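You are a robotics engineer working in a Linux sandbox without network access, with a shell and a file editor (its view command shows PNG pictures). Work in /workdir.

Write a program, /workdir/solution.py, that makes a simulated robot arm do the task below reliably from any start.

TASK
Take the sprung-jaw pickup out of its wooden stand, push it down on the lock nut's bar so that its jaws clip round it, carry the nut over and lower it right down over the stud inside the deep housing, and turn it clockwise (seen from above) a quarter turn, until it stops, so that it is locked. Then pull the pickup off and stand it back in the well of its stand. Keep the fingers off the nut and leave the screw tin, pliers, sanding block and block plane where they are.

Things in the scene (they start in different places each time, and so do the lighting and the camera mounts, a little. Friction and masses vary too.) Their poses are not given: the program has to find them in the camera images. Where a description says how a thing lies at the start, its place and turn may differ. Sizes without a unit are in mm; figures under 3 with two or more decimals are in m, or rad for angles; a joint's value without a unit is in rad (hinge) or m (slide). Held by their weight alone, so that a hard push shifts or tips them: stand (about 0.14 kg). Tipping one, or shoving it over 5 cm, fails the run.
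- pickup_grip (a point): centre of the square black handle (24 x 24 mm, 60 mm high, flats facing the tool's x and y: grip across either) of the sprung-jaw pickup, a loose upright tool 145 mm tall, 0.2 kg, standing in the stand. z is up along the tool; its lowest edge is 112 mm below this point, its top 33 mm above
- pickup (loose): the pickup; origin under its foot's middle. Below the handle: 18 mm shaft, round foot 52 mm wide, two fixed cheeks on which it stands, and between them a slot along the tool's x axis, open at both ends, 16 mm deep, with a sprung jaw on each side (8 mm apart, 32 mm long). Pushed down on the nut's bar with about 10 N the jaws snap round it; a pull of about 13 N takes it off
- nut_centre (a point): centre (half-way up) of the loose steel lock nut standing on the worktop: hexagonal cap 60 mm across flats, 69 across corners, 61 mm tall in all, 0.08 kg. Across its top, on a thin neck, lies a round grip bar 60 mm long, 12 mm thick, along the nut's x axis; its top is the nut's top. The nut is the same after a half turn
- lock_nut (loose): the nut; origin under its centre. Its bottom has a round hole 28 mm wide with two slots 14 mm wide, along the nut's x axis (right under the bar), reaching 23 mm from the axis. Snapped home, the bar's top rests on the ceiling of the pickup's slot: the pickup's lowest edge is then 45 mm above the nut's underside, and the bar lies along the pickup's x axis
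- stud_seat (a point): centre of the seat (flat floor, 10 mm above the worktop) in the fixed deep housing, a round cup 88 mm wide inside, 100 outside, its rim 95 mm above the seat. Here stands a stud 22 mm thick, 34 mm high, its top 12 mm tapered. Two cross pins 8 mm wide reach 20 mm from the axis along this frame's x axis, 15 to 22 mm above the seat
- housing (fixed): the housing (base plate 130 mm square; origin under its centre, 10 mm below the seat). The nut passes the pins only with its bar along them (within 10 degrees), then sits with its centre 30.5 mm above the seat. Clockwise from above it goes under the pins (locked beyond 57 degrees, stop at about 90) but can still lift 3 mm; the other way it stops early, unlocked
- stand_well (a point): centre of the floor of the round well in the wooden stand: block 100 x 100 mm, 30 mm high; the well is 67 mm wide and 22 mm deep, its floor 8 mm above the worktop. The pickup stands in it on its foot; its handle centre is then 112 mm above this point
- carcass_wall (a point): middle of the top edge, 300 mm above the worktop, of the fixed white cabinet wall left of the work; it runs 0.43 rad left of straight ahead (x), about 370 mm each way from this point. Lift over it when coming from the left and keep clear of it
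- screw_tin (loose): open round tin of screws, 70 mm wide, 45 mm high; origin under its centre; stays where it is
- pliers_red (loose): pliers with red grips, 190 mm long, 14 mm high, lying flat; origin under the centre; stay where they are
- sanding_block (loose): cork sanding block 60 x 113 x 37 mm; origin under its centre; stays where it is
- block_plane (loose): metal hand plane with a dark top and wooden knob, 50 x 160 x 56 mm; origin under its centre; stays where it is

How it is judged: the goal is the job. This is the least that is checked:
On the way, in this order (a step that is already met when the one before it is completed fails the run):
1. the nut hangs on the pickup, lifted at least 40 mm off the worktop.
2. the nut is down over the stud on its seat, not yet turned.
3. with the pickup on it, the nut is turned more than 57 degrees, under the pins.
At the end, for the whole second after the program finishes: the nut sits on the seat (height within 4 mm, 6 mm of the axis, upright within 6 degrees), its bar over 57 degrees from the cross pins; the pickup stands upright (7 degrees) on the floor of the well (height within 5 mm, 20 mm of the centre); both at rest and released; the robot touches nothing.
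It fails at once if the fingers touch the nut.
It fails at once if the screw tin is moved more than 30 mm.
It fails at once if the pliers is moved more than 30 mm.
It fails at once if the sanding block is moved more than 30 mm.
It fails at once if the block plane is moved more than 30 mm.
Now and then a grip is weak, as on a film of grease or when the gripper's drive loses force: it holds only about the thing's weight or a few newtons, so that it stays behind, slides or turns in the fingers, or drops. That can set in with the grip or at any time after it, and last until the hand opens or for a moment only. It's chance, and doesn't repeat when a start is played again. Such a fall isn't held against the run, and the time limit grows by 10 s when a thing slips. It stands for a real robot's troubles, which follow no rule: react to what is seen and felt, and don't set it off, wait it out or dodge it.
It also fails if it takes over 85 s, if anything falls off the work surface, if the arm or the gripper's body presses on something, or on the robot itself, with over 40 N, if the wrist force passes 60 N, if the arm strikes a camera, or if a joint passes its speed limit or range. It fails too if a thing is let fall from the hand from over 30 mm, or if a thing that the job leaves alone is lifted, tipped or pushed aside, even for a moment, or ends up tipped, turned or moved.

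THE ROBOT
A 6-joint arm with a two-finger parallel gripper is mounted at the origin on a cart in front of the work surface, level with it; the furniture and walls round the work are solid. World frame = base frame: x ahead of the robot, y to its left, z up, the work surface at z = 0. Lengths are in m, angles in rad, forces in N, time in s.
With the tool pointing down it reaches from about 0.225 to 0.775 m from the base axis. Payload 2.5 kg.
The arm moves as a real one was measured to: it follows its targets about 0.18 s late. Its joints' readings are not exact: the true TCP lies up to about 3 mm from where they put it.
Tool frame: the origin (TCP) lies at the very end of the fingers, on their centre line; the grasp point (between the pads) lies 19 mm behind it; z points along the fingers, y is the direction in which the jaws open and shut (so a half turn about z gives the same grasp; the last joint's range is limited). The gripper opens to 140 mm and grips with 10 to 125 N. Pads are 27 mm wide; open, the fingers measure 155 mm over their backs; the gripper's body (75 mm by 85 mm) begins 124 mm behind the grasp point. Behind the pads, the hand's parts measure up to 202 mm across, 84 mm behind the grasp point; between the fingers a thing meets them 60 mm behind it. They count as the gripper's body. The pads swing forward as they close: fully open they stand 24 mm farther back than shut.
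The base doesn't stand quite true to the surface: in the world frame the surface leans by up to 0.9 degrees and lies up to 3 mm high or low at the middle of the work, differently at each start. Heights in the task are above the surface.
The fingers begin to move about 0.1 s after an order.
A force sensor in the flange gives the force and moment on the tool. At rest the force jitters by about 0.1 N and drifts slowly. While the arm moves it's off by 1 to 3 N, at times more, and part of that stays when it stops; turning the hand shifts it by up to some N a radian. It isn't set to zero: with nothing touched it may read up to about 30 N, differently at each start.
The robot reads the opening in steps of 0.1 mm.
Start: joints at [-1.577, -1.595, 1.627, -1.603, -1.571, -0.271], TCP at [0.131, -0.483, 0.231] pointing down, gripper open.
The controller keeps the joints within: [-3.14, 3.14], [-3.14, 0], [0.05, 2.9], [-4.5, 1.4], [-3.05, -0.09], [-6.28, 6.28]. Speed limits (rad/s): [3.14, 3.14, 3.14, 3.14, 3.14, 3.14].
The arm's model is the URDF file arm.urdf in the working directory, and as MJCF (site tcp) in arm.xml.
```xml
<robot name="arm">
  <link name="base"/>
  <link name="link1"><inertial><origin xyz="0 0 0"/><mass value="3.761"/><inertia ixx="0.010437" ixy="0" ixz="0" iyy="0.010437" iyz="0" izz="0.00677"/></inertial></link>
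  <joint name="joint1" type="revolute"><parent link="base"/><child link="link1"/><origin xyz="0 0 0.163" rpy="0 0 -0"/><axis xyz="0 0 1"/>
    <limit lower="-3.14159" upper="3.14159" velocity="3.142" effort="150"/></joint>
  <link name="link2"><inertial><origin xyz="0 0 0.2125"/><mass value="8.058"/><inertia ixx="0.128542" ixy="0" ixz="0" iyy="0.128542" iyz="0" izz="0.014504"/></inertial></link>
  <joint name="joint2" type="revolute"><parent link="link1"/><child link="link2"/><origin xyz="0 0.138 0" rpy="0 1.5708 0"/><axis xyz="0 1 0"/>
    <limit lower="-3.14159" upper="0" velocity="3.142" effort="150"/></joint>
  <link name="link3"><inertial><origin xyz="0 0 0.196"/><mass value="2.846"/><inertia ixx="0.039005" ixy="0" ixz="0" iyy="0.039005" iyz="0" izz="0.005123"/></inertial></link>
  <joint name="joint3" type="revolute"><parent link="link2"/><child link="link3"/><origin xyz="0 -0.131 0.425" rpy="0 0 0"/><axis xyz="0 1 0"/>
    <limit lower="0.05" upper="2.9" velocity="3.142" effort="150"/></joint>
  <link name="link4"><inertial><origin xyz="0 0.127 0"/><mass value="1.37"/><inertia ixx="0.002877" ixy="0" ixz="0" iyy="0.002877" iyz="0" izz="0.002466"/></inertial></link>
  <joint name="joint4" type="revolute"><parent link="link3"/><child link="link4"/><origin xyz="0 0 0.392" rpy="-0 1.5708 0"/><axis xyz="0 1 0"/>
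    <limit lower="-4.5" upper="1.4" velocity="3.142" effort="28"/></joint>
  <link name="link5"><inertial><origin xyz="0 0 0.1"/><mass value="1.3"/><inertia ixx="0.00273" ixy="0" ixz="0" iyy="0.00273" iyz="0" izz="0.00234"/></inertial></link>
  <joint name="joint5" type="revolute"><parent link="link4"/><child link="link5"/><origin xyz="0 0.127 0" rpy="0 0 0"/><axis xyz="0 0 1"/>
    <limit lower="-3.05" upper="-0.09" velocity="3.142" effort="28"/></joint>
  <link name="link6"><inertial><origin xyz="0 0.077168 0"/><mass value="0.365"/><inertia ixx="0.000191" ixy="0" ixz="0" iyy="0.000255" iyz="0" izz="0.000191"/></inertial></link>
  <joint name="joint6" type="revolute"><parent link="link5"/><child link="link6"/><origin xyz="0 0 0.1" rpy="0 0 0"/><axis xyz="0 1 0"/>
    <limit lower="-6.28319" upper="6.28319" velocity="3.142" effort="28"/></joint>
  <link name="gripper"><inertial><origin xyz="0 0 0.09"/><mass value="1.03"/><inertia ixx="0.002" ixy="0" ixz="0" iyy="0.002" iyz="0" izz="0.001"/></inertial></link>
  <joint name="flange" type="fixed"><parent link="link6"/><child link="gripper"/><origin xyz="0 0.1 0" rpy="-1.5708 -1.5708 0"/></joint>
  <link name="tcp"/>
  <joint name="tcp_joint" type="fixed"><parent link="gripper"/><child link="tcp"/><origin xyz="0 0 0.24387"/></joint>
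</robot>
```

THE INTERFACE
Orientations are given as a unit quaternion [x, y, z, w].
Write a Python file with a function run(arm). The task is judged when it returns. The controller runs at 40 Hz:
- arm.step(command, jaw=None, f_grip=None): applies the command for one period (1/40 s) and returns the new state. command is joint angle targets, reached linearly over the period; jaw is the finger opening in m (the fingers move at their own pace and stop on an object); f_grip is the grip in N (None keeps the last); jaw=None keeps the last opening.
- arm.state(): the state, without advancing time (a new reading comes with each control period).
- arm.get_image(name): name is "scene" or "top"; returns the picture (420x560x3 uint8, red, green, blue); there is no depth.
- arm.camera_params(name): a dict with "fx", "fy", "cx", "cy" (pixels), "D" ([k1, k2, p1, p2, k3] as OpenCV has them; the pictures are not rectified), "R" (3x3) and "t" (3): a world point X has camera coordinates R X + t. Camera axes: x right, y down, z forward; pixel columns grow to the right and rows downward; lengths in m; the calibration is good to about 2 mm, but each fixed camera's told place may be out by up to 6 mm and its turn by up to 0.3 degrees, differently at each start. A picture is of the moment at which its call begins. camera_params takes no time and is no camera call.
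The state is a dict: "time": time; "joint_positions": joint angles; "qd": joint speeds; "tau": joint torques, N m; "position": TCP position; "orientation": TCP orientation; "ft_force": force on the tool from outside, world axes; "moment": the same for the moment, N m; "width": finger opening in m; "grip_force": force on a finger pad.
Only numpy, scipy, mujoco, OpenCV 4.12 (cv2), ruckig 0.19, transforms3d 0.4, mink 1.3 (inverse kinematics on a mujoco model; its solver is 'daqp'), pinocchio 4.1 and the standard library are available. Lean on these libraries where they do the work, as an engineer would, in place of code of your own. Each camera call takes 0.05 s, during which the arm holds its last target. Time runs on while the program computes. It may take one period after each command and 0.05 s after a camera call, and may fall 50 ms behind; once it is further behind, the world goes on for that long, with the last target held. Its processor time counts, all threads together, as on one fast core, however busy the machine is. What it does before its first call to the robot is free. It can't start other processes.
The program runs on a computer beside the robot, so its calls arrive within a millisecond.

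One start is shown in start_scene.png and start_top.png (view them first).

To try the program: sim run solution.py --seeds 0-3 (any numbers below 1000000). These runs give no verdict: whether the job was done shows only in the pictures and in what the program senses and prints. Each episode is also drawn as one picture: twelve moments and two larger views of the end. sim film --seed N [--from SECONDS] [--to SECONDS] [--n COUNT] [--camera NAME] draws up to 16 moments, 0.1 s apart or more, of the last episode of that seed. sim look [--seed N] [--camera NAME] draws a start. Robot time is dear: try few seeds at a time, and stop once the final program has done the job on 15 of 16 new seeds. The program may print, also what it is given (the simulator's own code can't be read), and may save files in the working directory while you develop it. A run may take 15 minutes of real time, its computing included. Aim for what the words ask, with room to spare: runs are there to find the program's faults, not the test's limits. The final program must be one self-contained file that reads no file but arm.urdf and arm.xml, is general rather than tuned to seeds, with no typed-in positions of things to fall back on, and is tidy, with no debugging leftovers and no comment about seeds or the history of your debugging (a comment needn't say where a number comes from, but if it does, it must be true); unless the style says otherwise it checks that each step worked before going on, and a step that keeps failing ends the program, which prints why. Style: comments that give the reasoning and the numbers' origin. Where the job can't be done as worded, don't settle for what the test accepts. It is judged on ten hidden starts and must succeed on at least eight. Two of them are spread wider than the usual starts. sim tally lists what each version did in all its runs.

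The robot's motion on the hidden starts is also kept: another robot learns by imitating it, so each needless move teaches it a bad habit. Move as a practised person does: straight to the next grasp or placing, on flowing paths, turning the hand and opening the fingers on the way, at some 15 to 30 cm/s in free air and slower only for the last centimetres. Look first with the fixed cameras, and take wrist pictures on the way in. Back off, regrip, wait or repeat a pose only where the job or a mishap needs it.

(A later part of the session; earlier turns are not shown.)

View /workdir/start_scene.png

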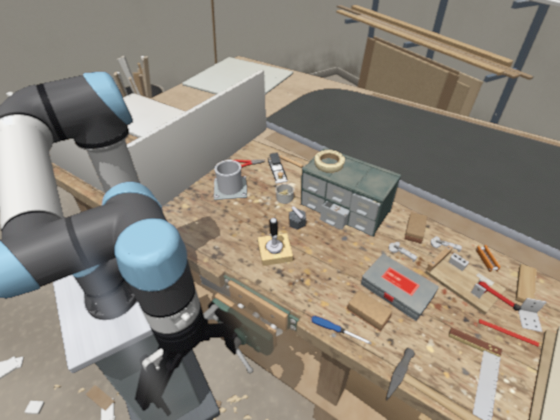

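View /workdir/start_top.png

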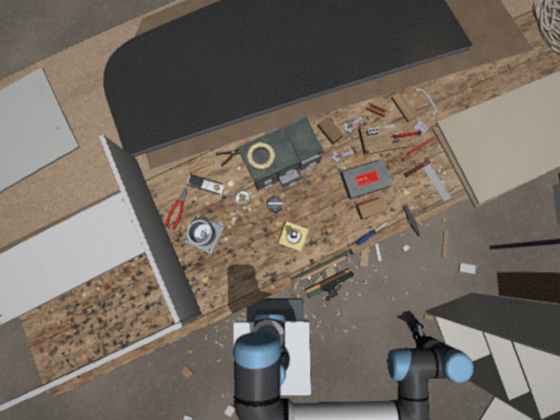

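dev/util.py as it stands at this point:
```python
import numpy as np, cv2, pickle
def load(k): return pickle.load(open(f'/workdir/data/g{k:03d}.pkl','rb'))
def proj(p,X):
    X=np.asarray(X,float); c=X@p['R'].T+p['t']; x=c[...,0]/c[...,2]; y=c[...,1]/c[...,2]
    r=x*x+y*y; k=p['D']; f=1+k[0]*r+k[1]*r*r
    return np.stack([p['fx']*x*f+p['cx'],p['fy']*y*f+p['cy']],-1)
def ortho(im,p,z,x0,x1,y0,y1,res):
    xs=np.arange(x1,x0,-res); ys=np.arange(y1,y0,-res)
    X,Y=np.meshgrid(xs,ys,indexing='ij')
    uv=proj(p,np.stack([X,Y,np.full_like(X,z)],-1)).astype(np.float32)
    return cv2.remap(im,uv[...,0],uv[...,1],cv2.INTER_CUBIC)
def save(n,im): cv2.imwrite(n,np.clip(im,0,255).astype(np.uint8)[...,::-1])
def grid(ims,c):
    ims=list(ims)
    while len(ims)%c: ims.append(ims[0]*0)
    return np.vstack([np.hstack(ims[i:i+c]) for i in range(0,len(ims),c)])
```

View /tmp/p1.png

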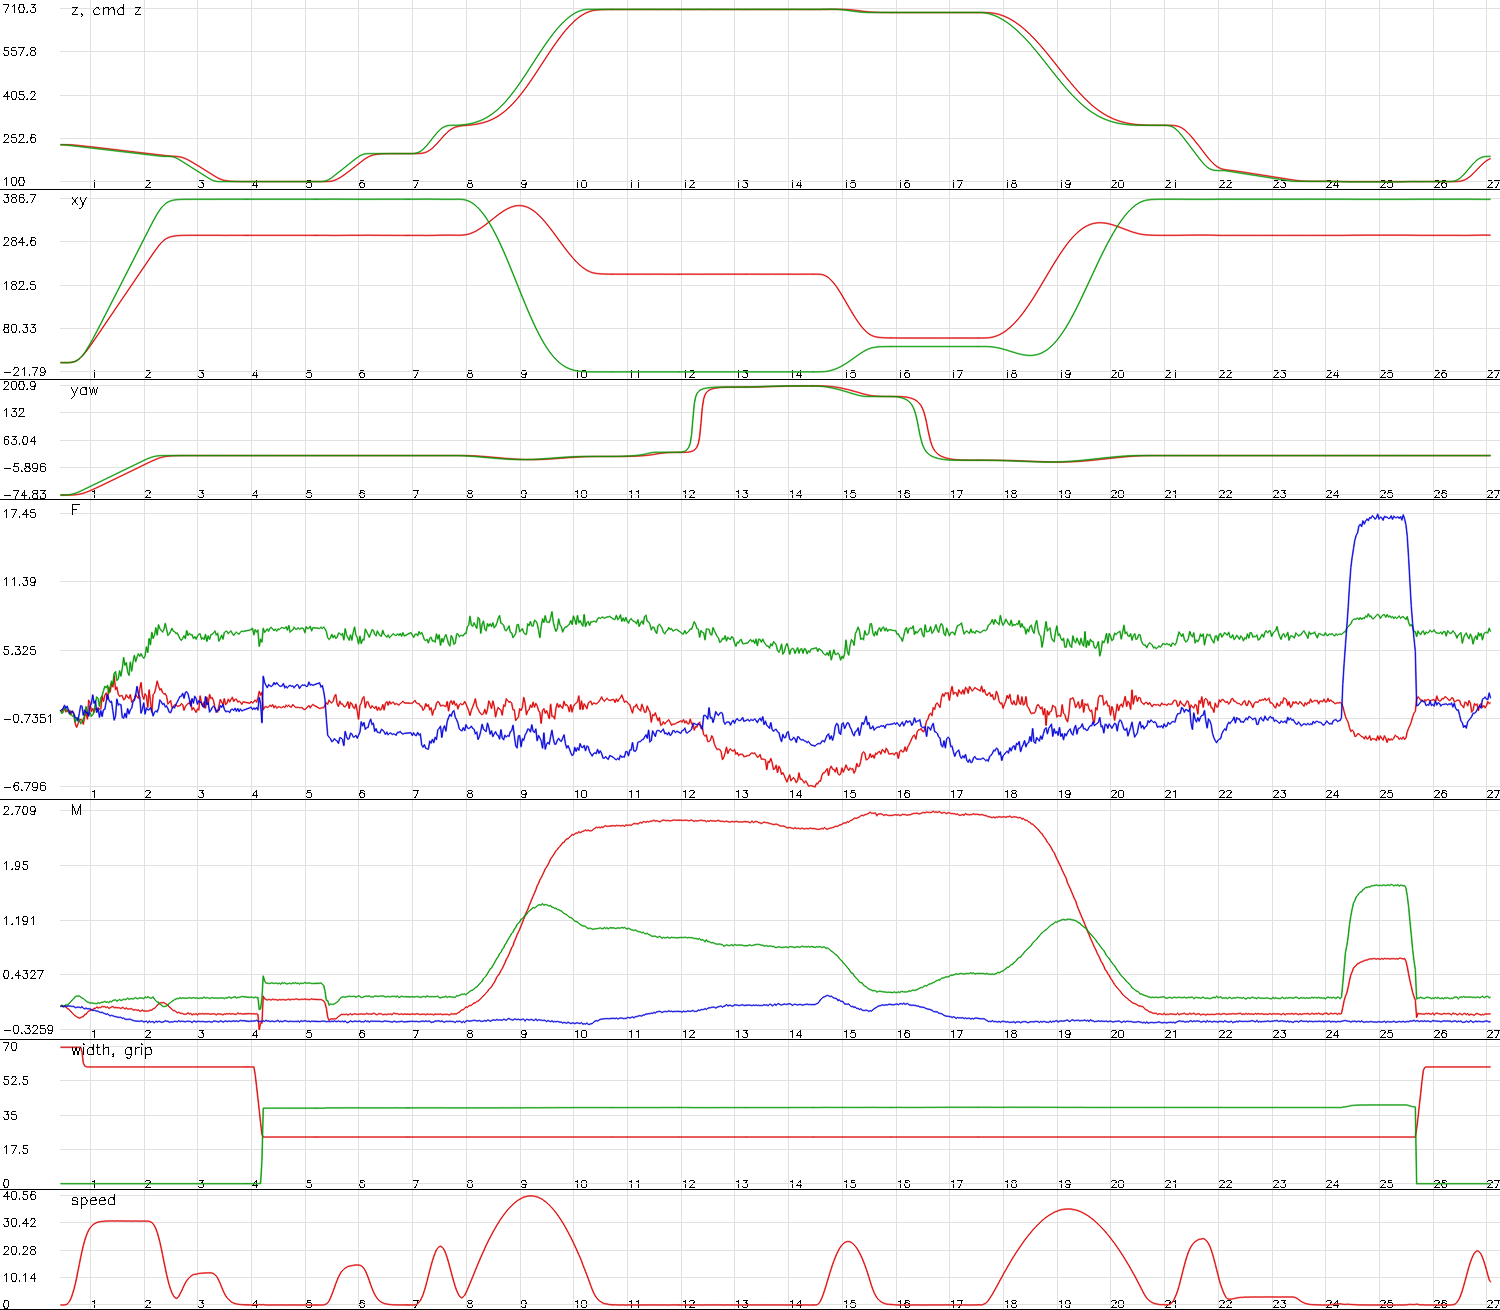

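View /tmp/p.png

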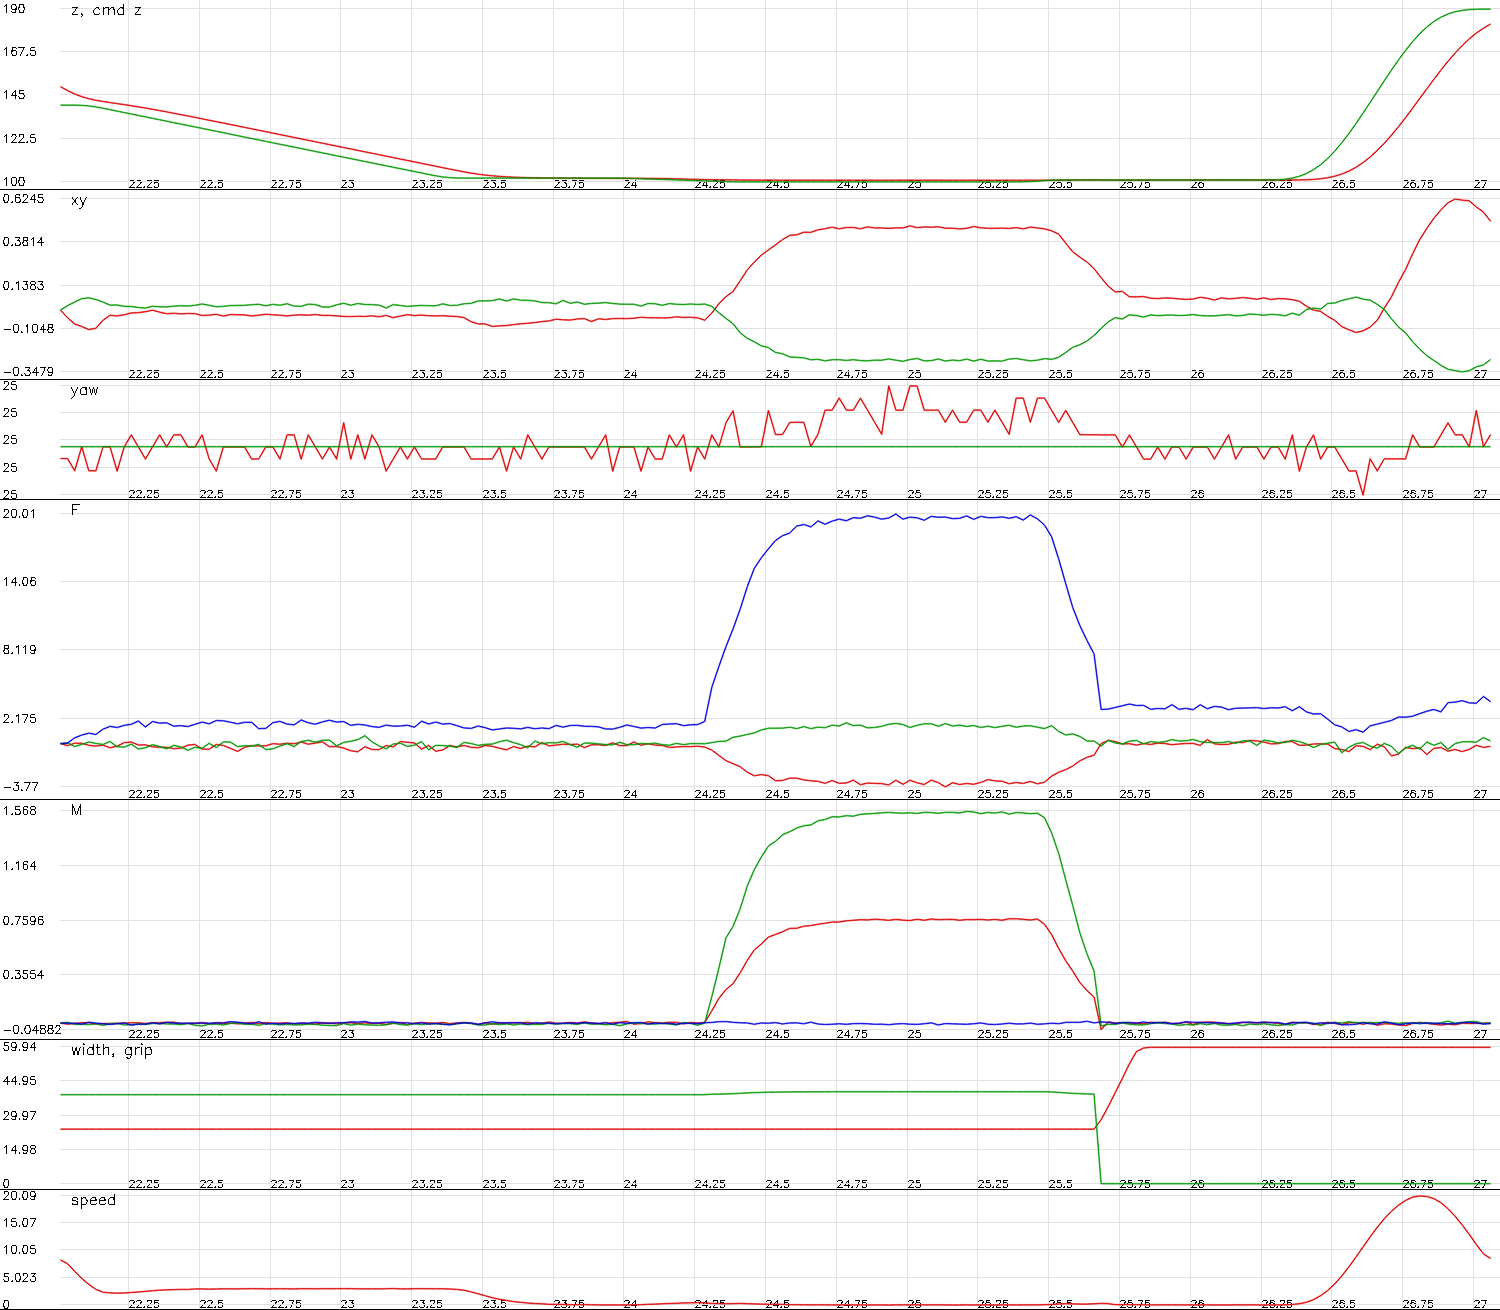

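```bash
cd /workdir/dev; cat > fit.py <<'E'
MM=1e-3
class Shape:
    """Convex prisms, listed from the bottom up."""
    def __init__(s,*parts):
        V=[];s.parts=[];s.labels=1
        s.faces=[];N=[];s.label=[];s.part=[];layer=[]
        for k,(poly,z0,z1,*T) in enumerate(parts):
            n=len(poly);b=len(V)
            v=np.r_[np.c_[poly,np.full(n,z0)],np.c_[poly,np.full(n,z1)]]
            e=np.roll(poly,-1,0)-poly; nrm=np.r_[[-UP,UP],np.c_[e[:,1],-e[:,0],np.zeros(n)]]
            if T: v=v@T[0][0].T+T[0][1]; nrm=nrm@T[0][0].T
            V+=list(v); N+=list(nrm)
            s.faces+=[b+np.arange(n),b+n+np.arange(n)]+[b+np.array([i,(i+1)%n,n+(i+1)%n,n+i]) for i in range(n)]
            g=n if n<=8 else 6
            s.label+=[s.labels,s.labels+1]+list(s.labels+2+np.arange(n)*g//n); s.labels+=2+g
            s.part+=[k]*(n+2); layer.append(v.mean(0)); s.parts.append(v[:,2].min())
        s.V,s.N,s.part,s.mid=np.array(V),np.array(N),np.array(s.part),np.array(layer)
        s.base=np.array(s.parts); s.P=s.V[[f[0] for f in s.faces]]
        s.label=[int(l) for l in s.label]
    def draw(s,canvas,cam,R,t,origin,first):
        eye=(cam.centre-t)@R
        uv=np.rint(((cam.project(s.V@R.T+t)-origin+.5)*SS-.5)*16).astype(np.int32)
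        seen=np.flatnonzero(((eye-s.P)*s.N).sum(1)>0)
        far=np.linalg.norm(s.mid-eye,axis=1)[s.part[seen]]
        for f in seen[np.lexsort((-far,s.base[s.part[seen]]*np.sign(eye[2])))]:
            cv2.fillConvexPoly(canvas,uv[s.faces[f]],first+s.label[f],cv2.LINE_8,4)
SS=4; BLUR=0.75
def disc(d): return ring(d/2*1.006,24 if d>.03 else 12)
def rect(x0,x1,y0,y1): return np.array([[x0,y0],[x1,y0],[x1,y1],[x0,y1]])
CAP=.041
ALONG_X=(np.array([[0,0,1.],[1,0,0],[0,1,0]]),np.array([0,0,.055]))
NUT=Shape((HEX,0,CAP),(ring(.0062,8,np.pi/8),-.03,.03,ALONG_X))
HOUSING=Shape((square(.13),0,.01),(disc(.1),.01,.105),(disc(.088),.105,.105))
STAND=Shape((square(.1),0,.03),(disc(.067),.03,.03))
FOOT=.026
UPPER=[(disc(.018),FOOT,.078),(disc(.023),.078,.082),(square(.024),.082,.142),(disc(.02),.142,.145)]
CHEEKS=[(rect(-.016,.016,.018,.021),0,.016),(rect(-.016,.016,-.021,-.018),0,.016),(rect(-.016,.016,-.01,.01),0.002,.016)]
CHEEKS[2]=(rect(-.016,.016,-.01,.01),0,.016)
PICKUP=Shape(*CHEEKS,(disc(.052),.016,FOOT),*UPPER)
PICKUP_IN=Shape((disc(.052),.020,FOOT),*UPPER)

class Patch:
    def __init__(s,cam,img,items,margin=5,hidden=()):
        uv=np.vstack([cam.project(sh.V@R.T+t) for sh,R,t in items])
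        s.lo=np.clip(np.floor(uv.min(0))-margin,0,None).astype(int); hi=np.minimum(np.ceil(uv.max(0))+margin+1,img.shape[1::-1]).astype(int)
        s.cam=cam; s.img=img[s.lo[1]:hi[1],s.lo[0]:hi[0]].astype(np.float32); s.h,s.w=s.img.shape[:2]
        s.free=np.ones((s.h,s.w),np.float32)
        if hidden: s.free=1-cv2.dilate(s.shrink((s.labels(hidden)>0).astype(np.float32)),np.ones((2,2),np.uint8))
        r,c=np.indices((s.h*SS,s.w*SS))//SS; s.cell=(r*s.w+c).ravel()
    def shrink(s,a): return cv2.GaussianBlur(cv2.resize(a,(s.w,s.h),interpolation=cv2.INTER_AREA),(5,5),BLUR)
    def labels(s,items):
        canvas=np.zeros((s.h*SS,s.w*SS),np.uint8); first=0
        for sh,R,t in items: sh.draw(canvas,s.cam,R,t,s.lo,first); first+=sh.labels
        return canvas
    def cover(s,items,index,k):
        A=np.bincount(s.cell*k+index[s.labels(items).ravel()],minlength=s.h*s.w*k).astype(np.float32).reshape(s.h,s.w,k)/SS**2
        return cv2.GaussianBlur(A,(5,5),BLUR).reshape(s.h,s.w,k)
    def explain(s,items):
        lab=s.labels(items); used=np.flatnonzero(np.bincount(lab.ravel())); k=len(used)
        index=np.zeros(256,np.intp); index[used]=np.arange(k)
        A=np.bincount(s.cell*k+index[lab.ravel()],minlength=s.h*s.w*k).astype(np.float32).reshape(s.h,s.w,k)/SS**2
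        A=cv2.GaussianBlur(A,(5,5),BLUR).reshape(s.h,s.w,k)
        B=A.reshape(-1,k); I=s.img.reshape(-1,3); W=B*s.free.reshape(-1,1)
        mean=(W.T@I+1e-3*128)/(W.sum(0)[:,None]+1e-3)
        C=np.linalg.solve(W.T@B+.3*np.eye(k),W.T@I+.3*mean).astype(np.float32)
        r=s.img-A@C; local=[]
        pure=(A>.9)*s.free[...,None]
        for j in np.flatnonzero(pure.sum((0,1))>12):
            w=pure[...,j:j+1]; g=cv2.GaussianBlur(np.dstack([r*w,w]),(9,9),1.5)
            local.append((j,g[...,:3]/(g[...,3:]+.02)))
        s.used,s.C,s.local,s.A=used,C,local,A
        s.pred=A@C+sum(A[...,j:j+1]*f for j,f in local)
        s.index=index
        return s.img-s.pred
    def change(s,items):
        dA=s.cover(items,s.index,len(s.used))-s.A
        return dA@s.C+sum(dA[...,j:j+1]*f for j,f in s.local)

def fit(patch,pose,p,steps,iters=6,sigma=None):
    p=np.array(p,float); steps=np.array(steps); p0=p.copy()
    for it in range(iters):
        r=patch.explain(pose(p))
        sg=1 if it%2 else -1
        J=np.array([patch.change(pose(p+sg*d)).ravel()*sg for d in np.diag(steps)])
        w=np.repeat((patch.free/(1+(r*r).sum(2)/25**2)).ravel(),3)
        H=(J*w)@J.T
        d=np.linalg.solve(H+200*np.eye(len(p)),(J*w)@r.ravel())
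        p+=np.clip(1.3*d,-3,3)*steps
    return p
E
cat > t3.py <<'E'
from util import *
exec(open('vis.py').read()); exec(open('fit.py').read())
r=pickle.load(open('../data/r000.pkl','rb')); cam=Camera(r['p']['scene']); o=[]
for n,st,im in r['imgs'][7:]:
    if n!='scene': continue
    R=Rotation.from_quat(st['orientation']).as_matrix()@np.diag([1,-1,-1.]); t=st['position']-R[:,2]*.093
    pose=lambda p:[(PICKUP,R@Rotation.from_rotvec(p[3:]).as_matrix(),t+p[:3])]
    pa=Patch(cam,im,pose(np.zeros(6)),margin=12)
    p=fit(pa,pose,np.zeros(6),[.0005]*3+[.01,.01,.02],25); print((p*1e3).round(1))
    pa.explain(pose(p)); lab=pa.labels(pose(p))
    big=cv2.resize(pa.img,lab.shape[::-1],interpolation=cv2.INTER_CUBIC); b2=big.copy()
    b2[cv2.morphologyEx(lab,cv2.MORPH_GRADIENT,np.ones((2,2),np.uint8))>0]=(255,0,0)
    c=np.zeros((520,780,3),np.float32); h,w=min(520,b2.shape[0]),min(780,b2.shape[1]); c[:h,:w]=b2[:h,:w]; o.append(c)
save('/tmp/a.png',grid(o,2))
E
python3 t3.py
```

View /tmp/a.png

```text
[   2.7    2.8   -5.2   44.5    7.4 -100.3]
[  0.6  -0.4  -2.3  35.6  46.7 212.9]
[  1.6   1.7  -1.6   4.  -18.3 -60.1]
[  4.    3.3  -6.5 -19.   11.9 -41.8]
[-1.000e-01 -3.000e+00  2.700e+00  1.610e+01 -4.570e+01  1.596e+02]
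[  -2.8   -6.1   -0.5   30.3   45.  -120.7]
```

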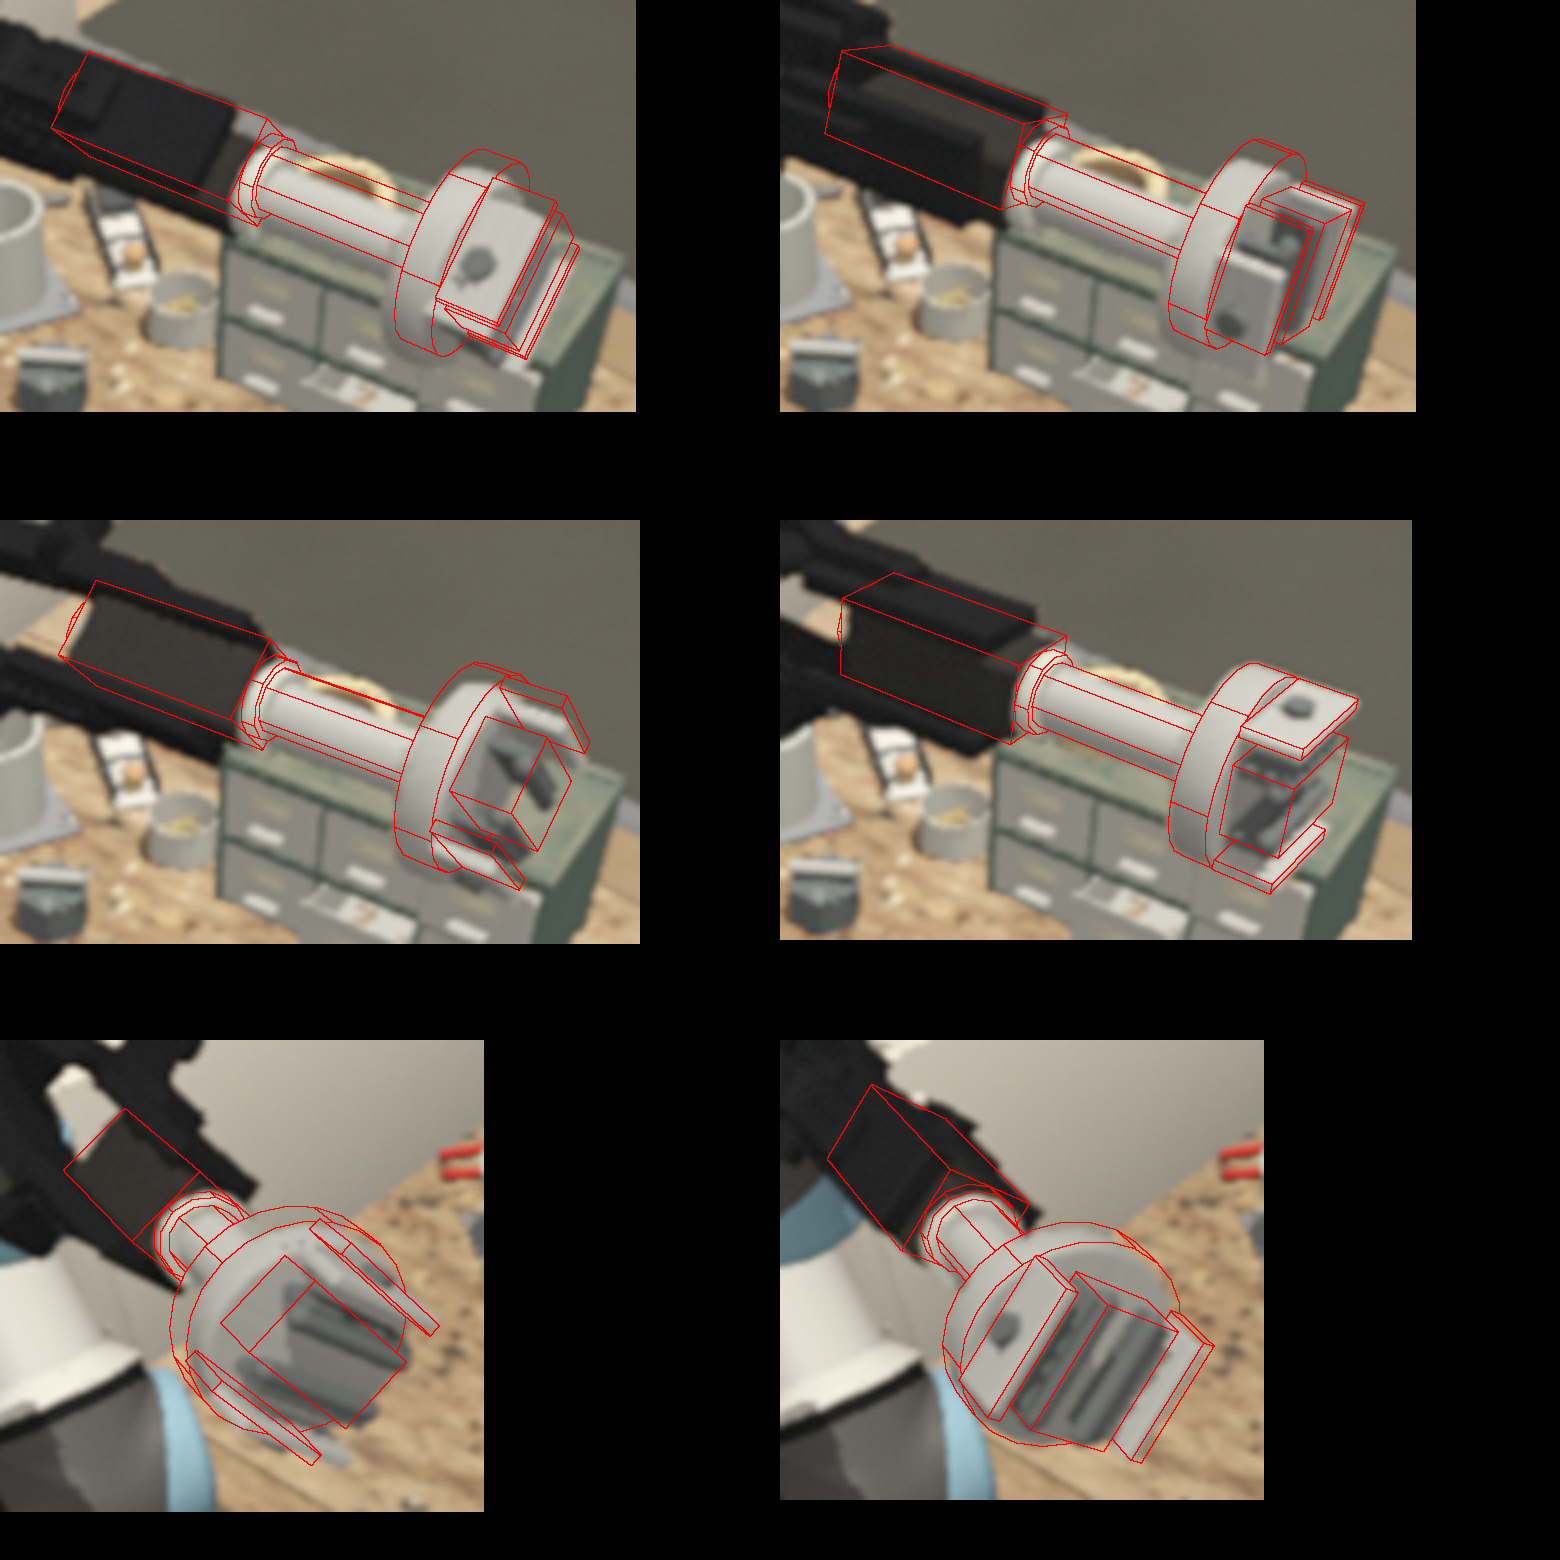

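```bash
cd /workdir/dev; cat >> fit.py <<'E'

def orientation(a,floor):
    gx=cv2.Sobel(a,-1,1,0,scale=1/8); gy=cv2.Sobel(a,-1,0,1,scale=1/8)
    xx,yy,xy=(gx*gx).sum(2),(gy*gy).sum(2),(gx*gy).sum(2)
    return np.dstack([xx-yy,2*xy])/(xx+yy+floor**2)[...,None]
def shift_search(patch,items,reach):
    lab=patch.labels(items)
    sil=patch.shrink((lab>0).astype(np.float32))[...,None]
    T=orientation(sil,.15)[reach:-reach,reach:-reach]
    S=cv2.matchTemplate(orientation(patch.img,10.)*patch.free[...,None],T,cv2.TM_CCORR)/np.linalg.norm(T,axis=2).sum()
    j,i=np.unravel_index(S.argmax(),S.shape)
    return np.array([i,j])-reach,S.max()
def slide(cam,X,duv):
    J=(cam.project(X+1e-3*np.eye(3)[:2])-cam.project(X)).T/1e-3
    return np.linalg.solve(J,duv)
def upright(sh,p,z=0): return (sh,rot_z(p[2]),np.array([p[0],p[1],z]))
E
cat > t4.py <<'E'
from util import *
import time
exec(open('vis.py').read()); exec(open('fit.py').read())
o=[];ALL=[]
def overlay(pa,items):
    pa.explain(items); lab=pa.labels(items)
    big=cv2.resize(pa.img,lab.shape[::-1],interpolation=cv2.INTER_CUBIC); b2=big.copy()
    b2[cv2.morphologyEx(lab,cv2.MORPH_GRADIENT,np.ones((2,2),np.uint8))>0]=(255,0,0)
    c=np.zeros((270,250,3),np.float32); h,w=min(270,b2.shape[0]),min(250,b2.shape[1]); c[:h,:w]=b2[:h,:w]; return c
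for k in range(12):
    d=load(k); cams={c:Camera(d[c+'_p']) for c in('top','scene')}; imgs={c:np.mean(d[c][:2],0).astype(np.float32) for c in cams}
    P={}
    for name,(m,yaws,s) in search(cams,imgs).items():
        for p in P.values(): m[np.hypot(GX-p[0],GY-p[1])<.06]=-1
        i,j=np.unravel_index(m.argmax(),m.shape); P[name]=np.array([GX[i,j],GY[i,j],yaws[s[:,i,j].argmax()]],float)
    t=time.process_time(); res={}
    for name,pose,st in (('housing',lambda p:[upright(HOUSING,p)],[.001,.001,.02]),('stand',lambda p:[upright(STAND,p),upright(PICKUP_IN,p[3:],.008)],[.001,.001,.02,.001,.001,.08]),('nut',lambda p:[upright(NUT,p)],[.001,.001,.04])):
        for c in cams:
            p=np.tile(P[name],len(st)//3)
            hid=[upright(HOUSING,P['housing'])] if c=='scene' and name=='nut' and P['housing'][1]<P['nut'][1] else ()
            pa=Patch(cams[c],imgs[c],pose(p),margin=8,hidden=hid)
            duv,sc=shift_search(pa,pose(p),5 if c=='scene' else 1); dd=slide(cams[c],np.r_[p[:2],.03],duv); p+=np.tile(np.r_[dd,0],len(st)//3)
            pa=Patch(cams[c],imgs[c],pose(p),margin=4,hidden=hid)
            p=fit(pa,pose,p,st,8); res[name,c]=p
            if k<6:o.append(overlay(pa,pose(p)))
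    t=time.process_time()-t; ALL.append(res)
    f=lambda p:' '.join(f'{a*(57.3 if i%3==2 else 1e3):6.1f}' for i,a in enumerate(p))
    print(k,f'{t:.2f}','| '.join(f(res[n,'scene']-res[n,'top']) for n in P),'|| pick-stand',*[f(res['stand',c][3:]-res['stand',c][:3]) for c in cams],' yaw',*[f"{res[n,'top'][2]*57.3:.0f}" for n in P])
save('/tmp/a.png',grid(o,6))
E
python3 t4.py
```

View /tmp/a.png

```text
Traceback (most recent call last):
  File "/workdir/dev/t4.py", line 22, in <module>
    duv,sc=shift_search(pa,pose(p),5 if c=='scene' else 1); dd=slide(cams[c],np.r_[p[:2],.03],duv); p+=np.tile(np.r_[dd,0],len(st)//3)
           ~~~~~~~~~~~~^^^^^^^^^^^^^^^^^^^^^^^^^^^^^^^^^^^
  File "<string>", line 98, in shift_search
  File "<string>", line 93, in orientation
numpy.exceptions.AxisError: axis 2 is out of bounds for array of dimension 2
```

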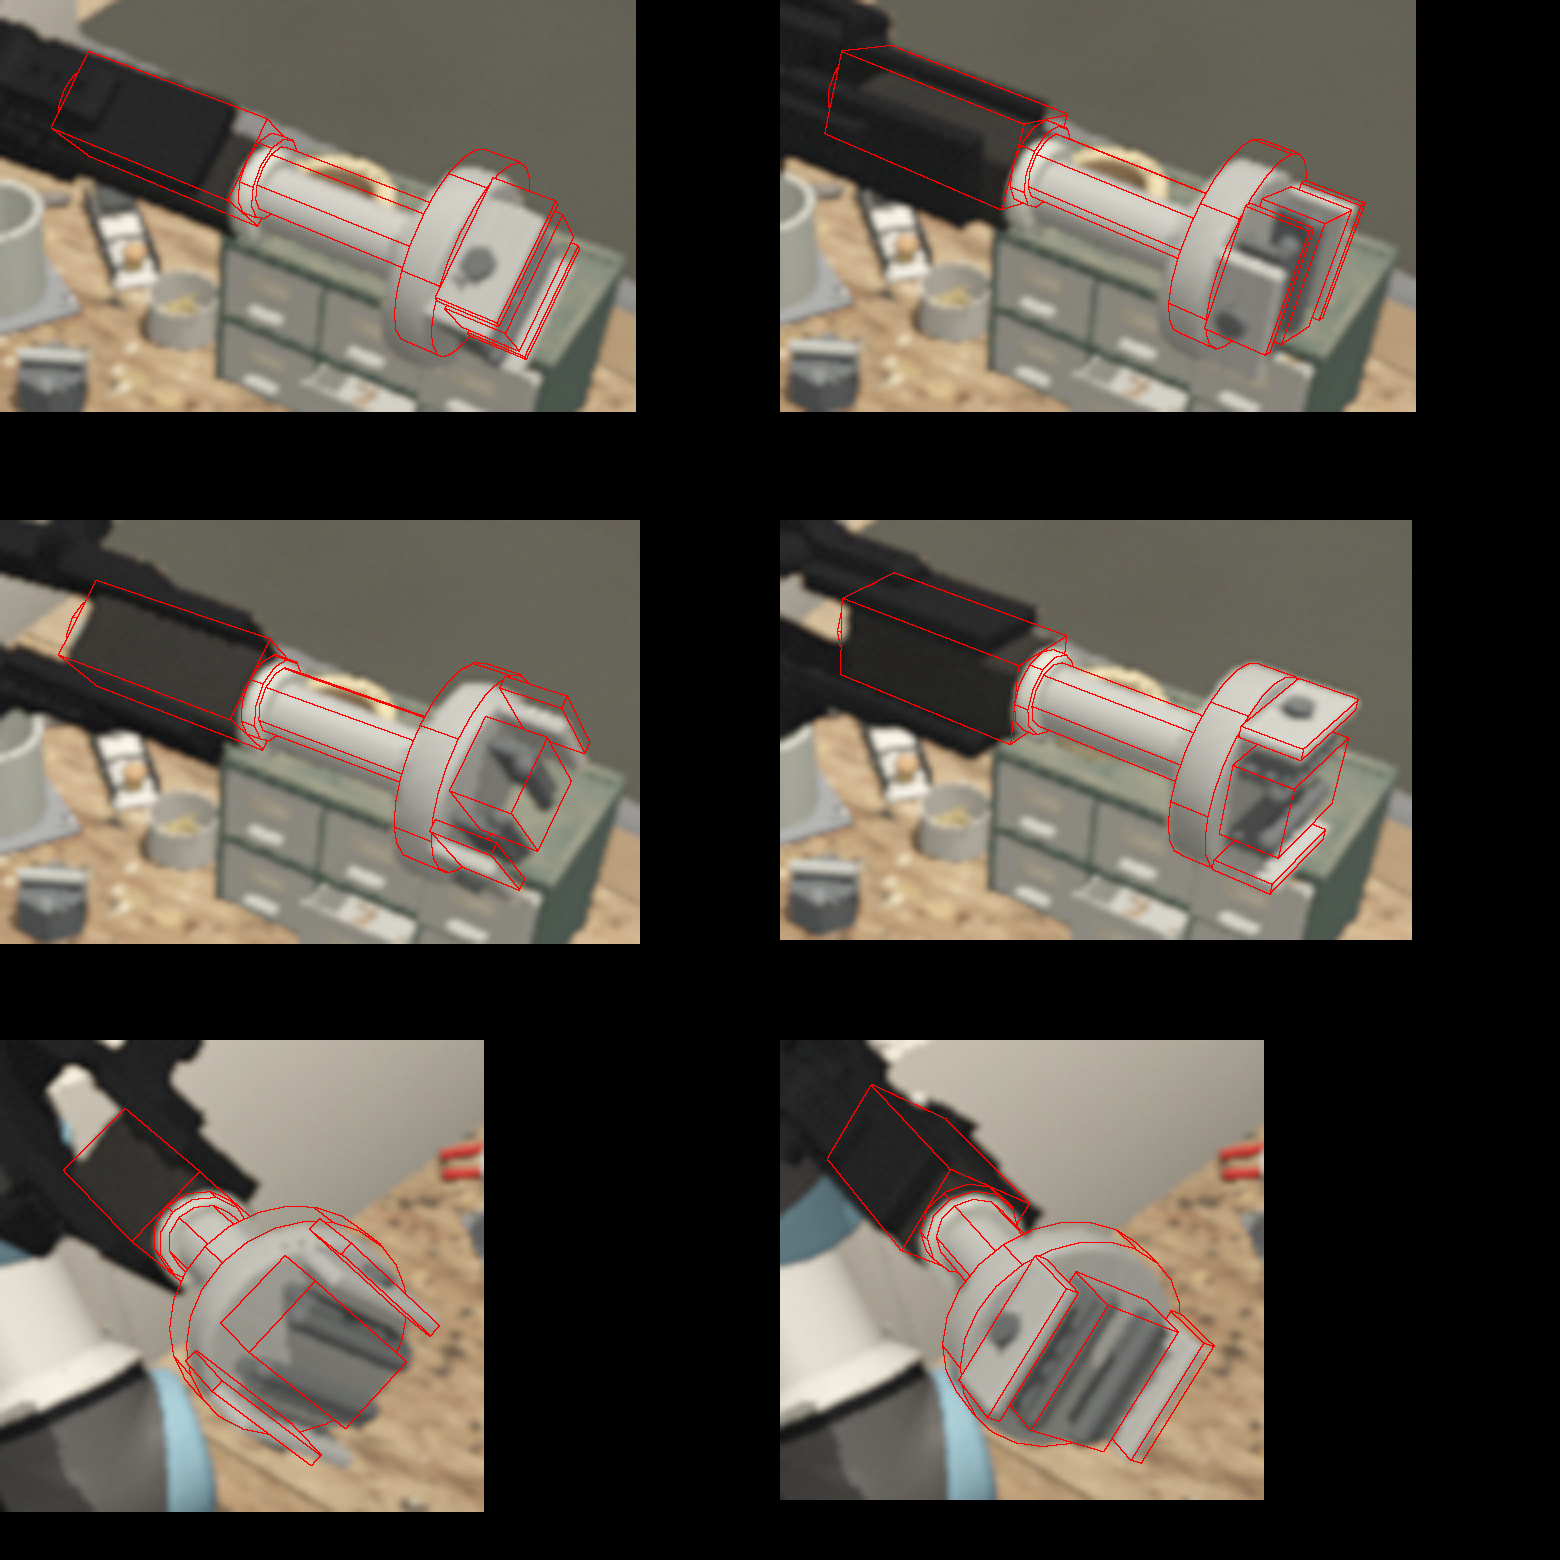

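```bash
cd /workdir/dev; sed -i 's/    gx=cv2.Sobel(a,-1,1,0,scale=1\/8); gy=cv2.Sobel(a,-1,0,1,scale=1\/8)/    gx=np.atleast_3d(cv2.Sobel(a,-1,1,0,scale=1\/8)); gy=np.atleast_3d(cv2.Sobel(a,-1,0,1,scale=1\/8))/' fit.py; export OPENBLAS_NUM_THREADS=1; python3 t4.py
```

View /tmp/a.png

```text
0 0.40   -3.5    5.5   -0.4|   -0.5   11.0   -0.4    0.9   12.8  -11.7|   -3.1    7.6   -0.2 || pick-stand    3.9    0.9   10.5    5.3    2.8   -0.8  yaw 18 -27 -7
1 0.33    6.2   -6.4   -0.1|    6.3   -6.2   -0.3    9.4   -3.0   20.4|    5.8   -7.5   -0.9 || pick-stand   -3.2    0.9   -1.3   -0.1    4.1   19.5  yaw -9 26 -37
2 0.31   -8.8    1.4    3.2|   -6.7    9.8    2.5   -5.6   10.9   14.5|   -7.2    4.4    1.0 || pick-stand    1.0   -0.9  -10.5    2.1    0.2    1.5  yaw -38 -23 32
3 0.33   -3.7   -2.5    0.5|   -1.6    0.5   -0.5   -1.2    1.1  -18.9|   -1.8    0.5   -0.3 || pick-stand   -2.5   -0.5   -3.7   -2.0    0.1  -22.1  yaw -27 5 -9
4 0.33    4.2    1.6   -0.4|   -0.5    2.7    1.0   -0.7    4.3    5.2|   -1.1    4.8   -0.9 || pick-stand    2.3    1.6    0.7    2.1    3.2    4.9  yaw -26 -25 38
5 0.34    0.1    1.1    0.7|    0.0   -1.8   -0.2    1.2   -3.2  -12.0|    1.5    0.6    1.3 || pick-stand    1.5    1.4    0.3    2.7   -0.1  -11.5  yaw -36 -12 -33
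6 0.33    4.3    7.2   -1.0|    2.0   10.4   -1.1    2.9   11.5    0.0|    3.3    9.2   -2.1 || pick-stand   -0.4   -0.7   -5.1    0.5    0.3   -3.9  yaw -13 -7 -3
7 0.34   -1.6    5.0    0.8|   -7.2   -3.7   -0.0   -5.7   -0.6   -7.3|   -3.1    3.7   -0.4 || pick-stand   -1.2   -3.7   -8.7    0.2   -0.6  -15.9  yaw 26 -16 27
8 0.33    7.2   -0.5   -0.0|    5.0   -1.2    0.1    5.0   -0.9  -25.0|    5.6   -1.4   -1.9 || pick-stand    2.4    1.7   -4.5    2.5    2.0  -29.6  yaw -10 16 -7
9 0.34   -8.5    5.9   -0.8|   -8.1    3.3    0.1   -8.5    4.6   -8.5|   -6.5    4.2   -1.6 || pick-stand    1.8    1.2  -17.9    1.4    2.4  -26.5  yaw 33 16 -91
10 0.32    4.9    1.6    0.1|    8.1   10.1   -0.9    9.2   14.5   -2.4|    6.5    8.3    0.1 || pick-stand    5.1   -0.1    0.9    6.2    4.3   -0.6  yaw 27 -20 -34
11 0.31    0.2   -5.1   -1.0|   -0.2   -5.2    0.3   -0.5   -6.8   -0.2|   -0.1   -4.9    0.1 || pick-stand    0.4    0.5   10.8    0.1   -1.1   10.4  yaw -29 -27 -72
```

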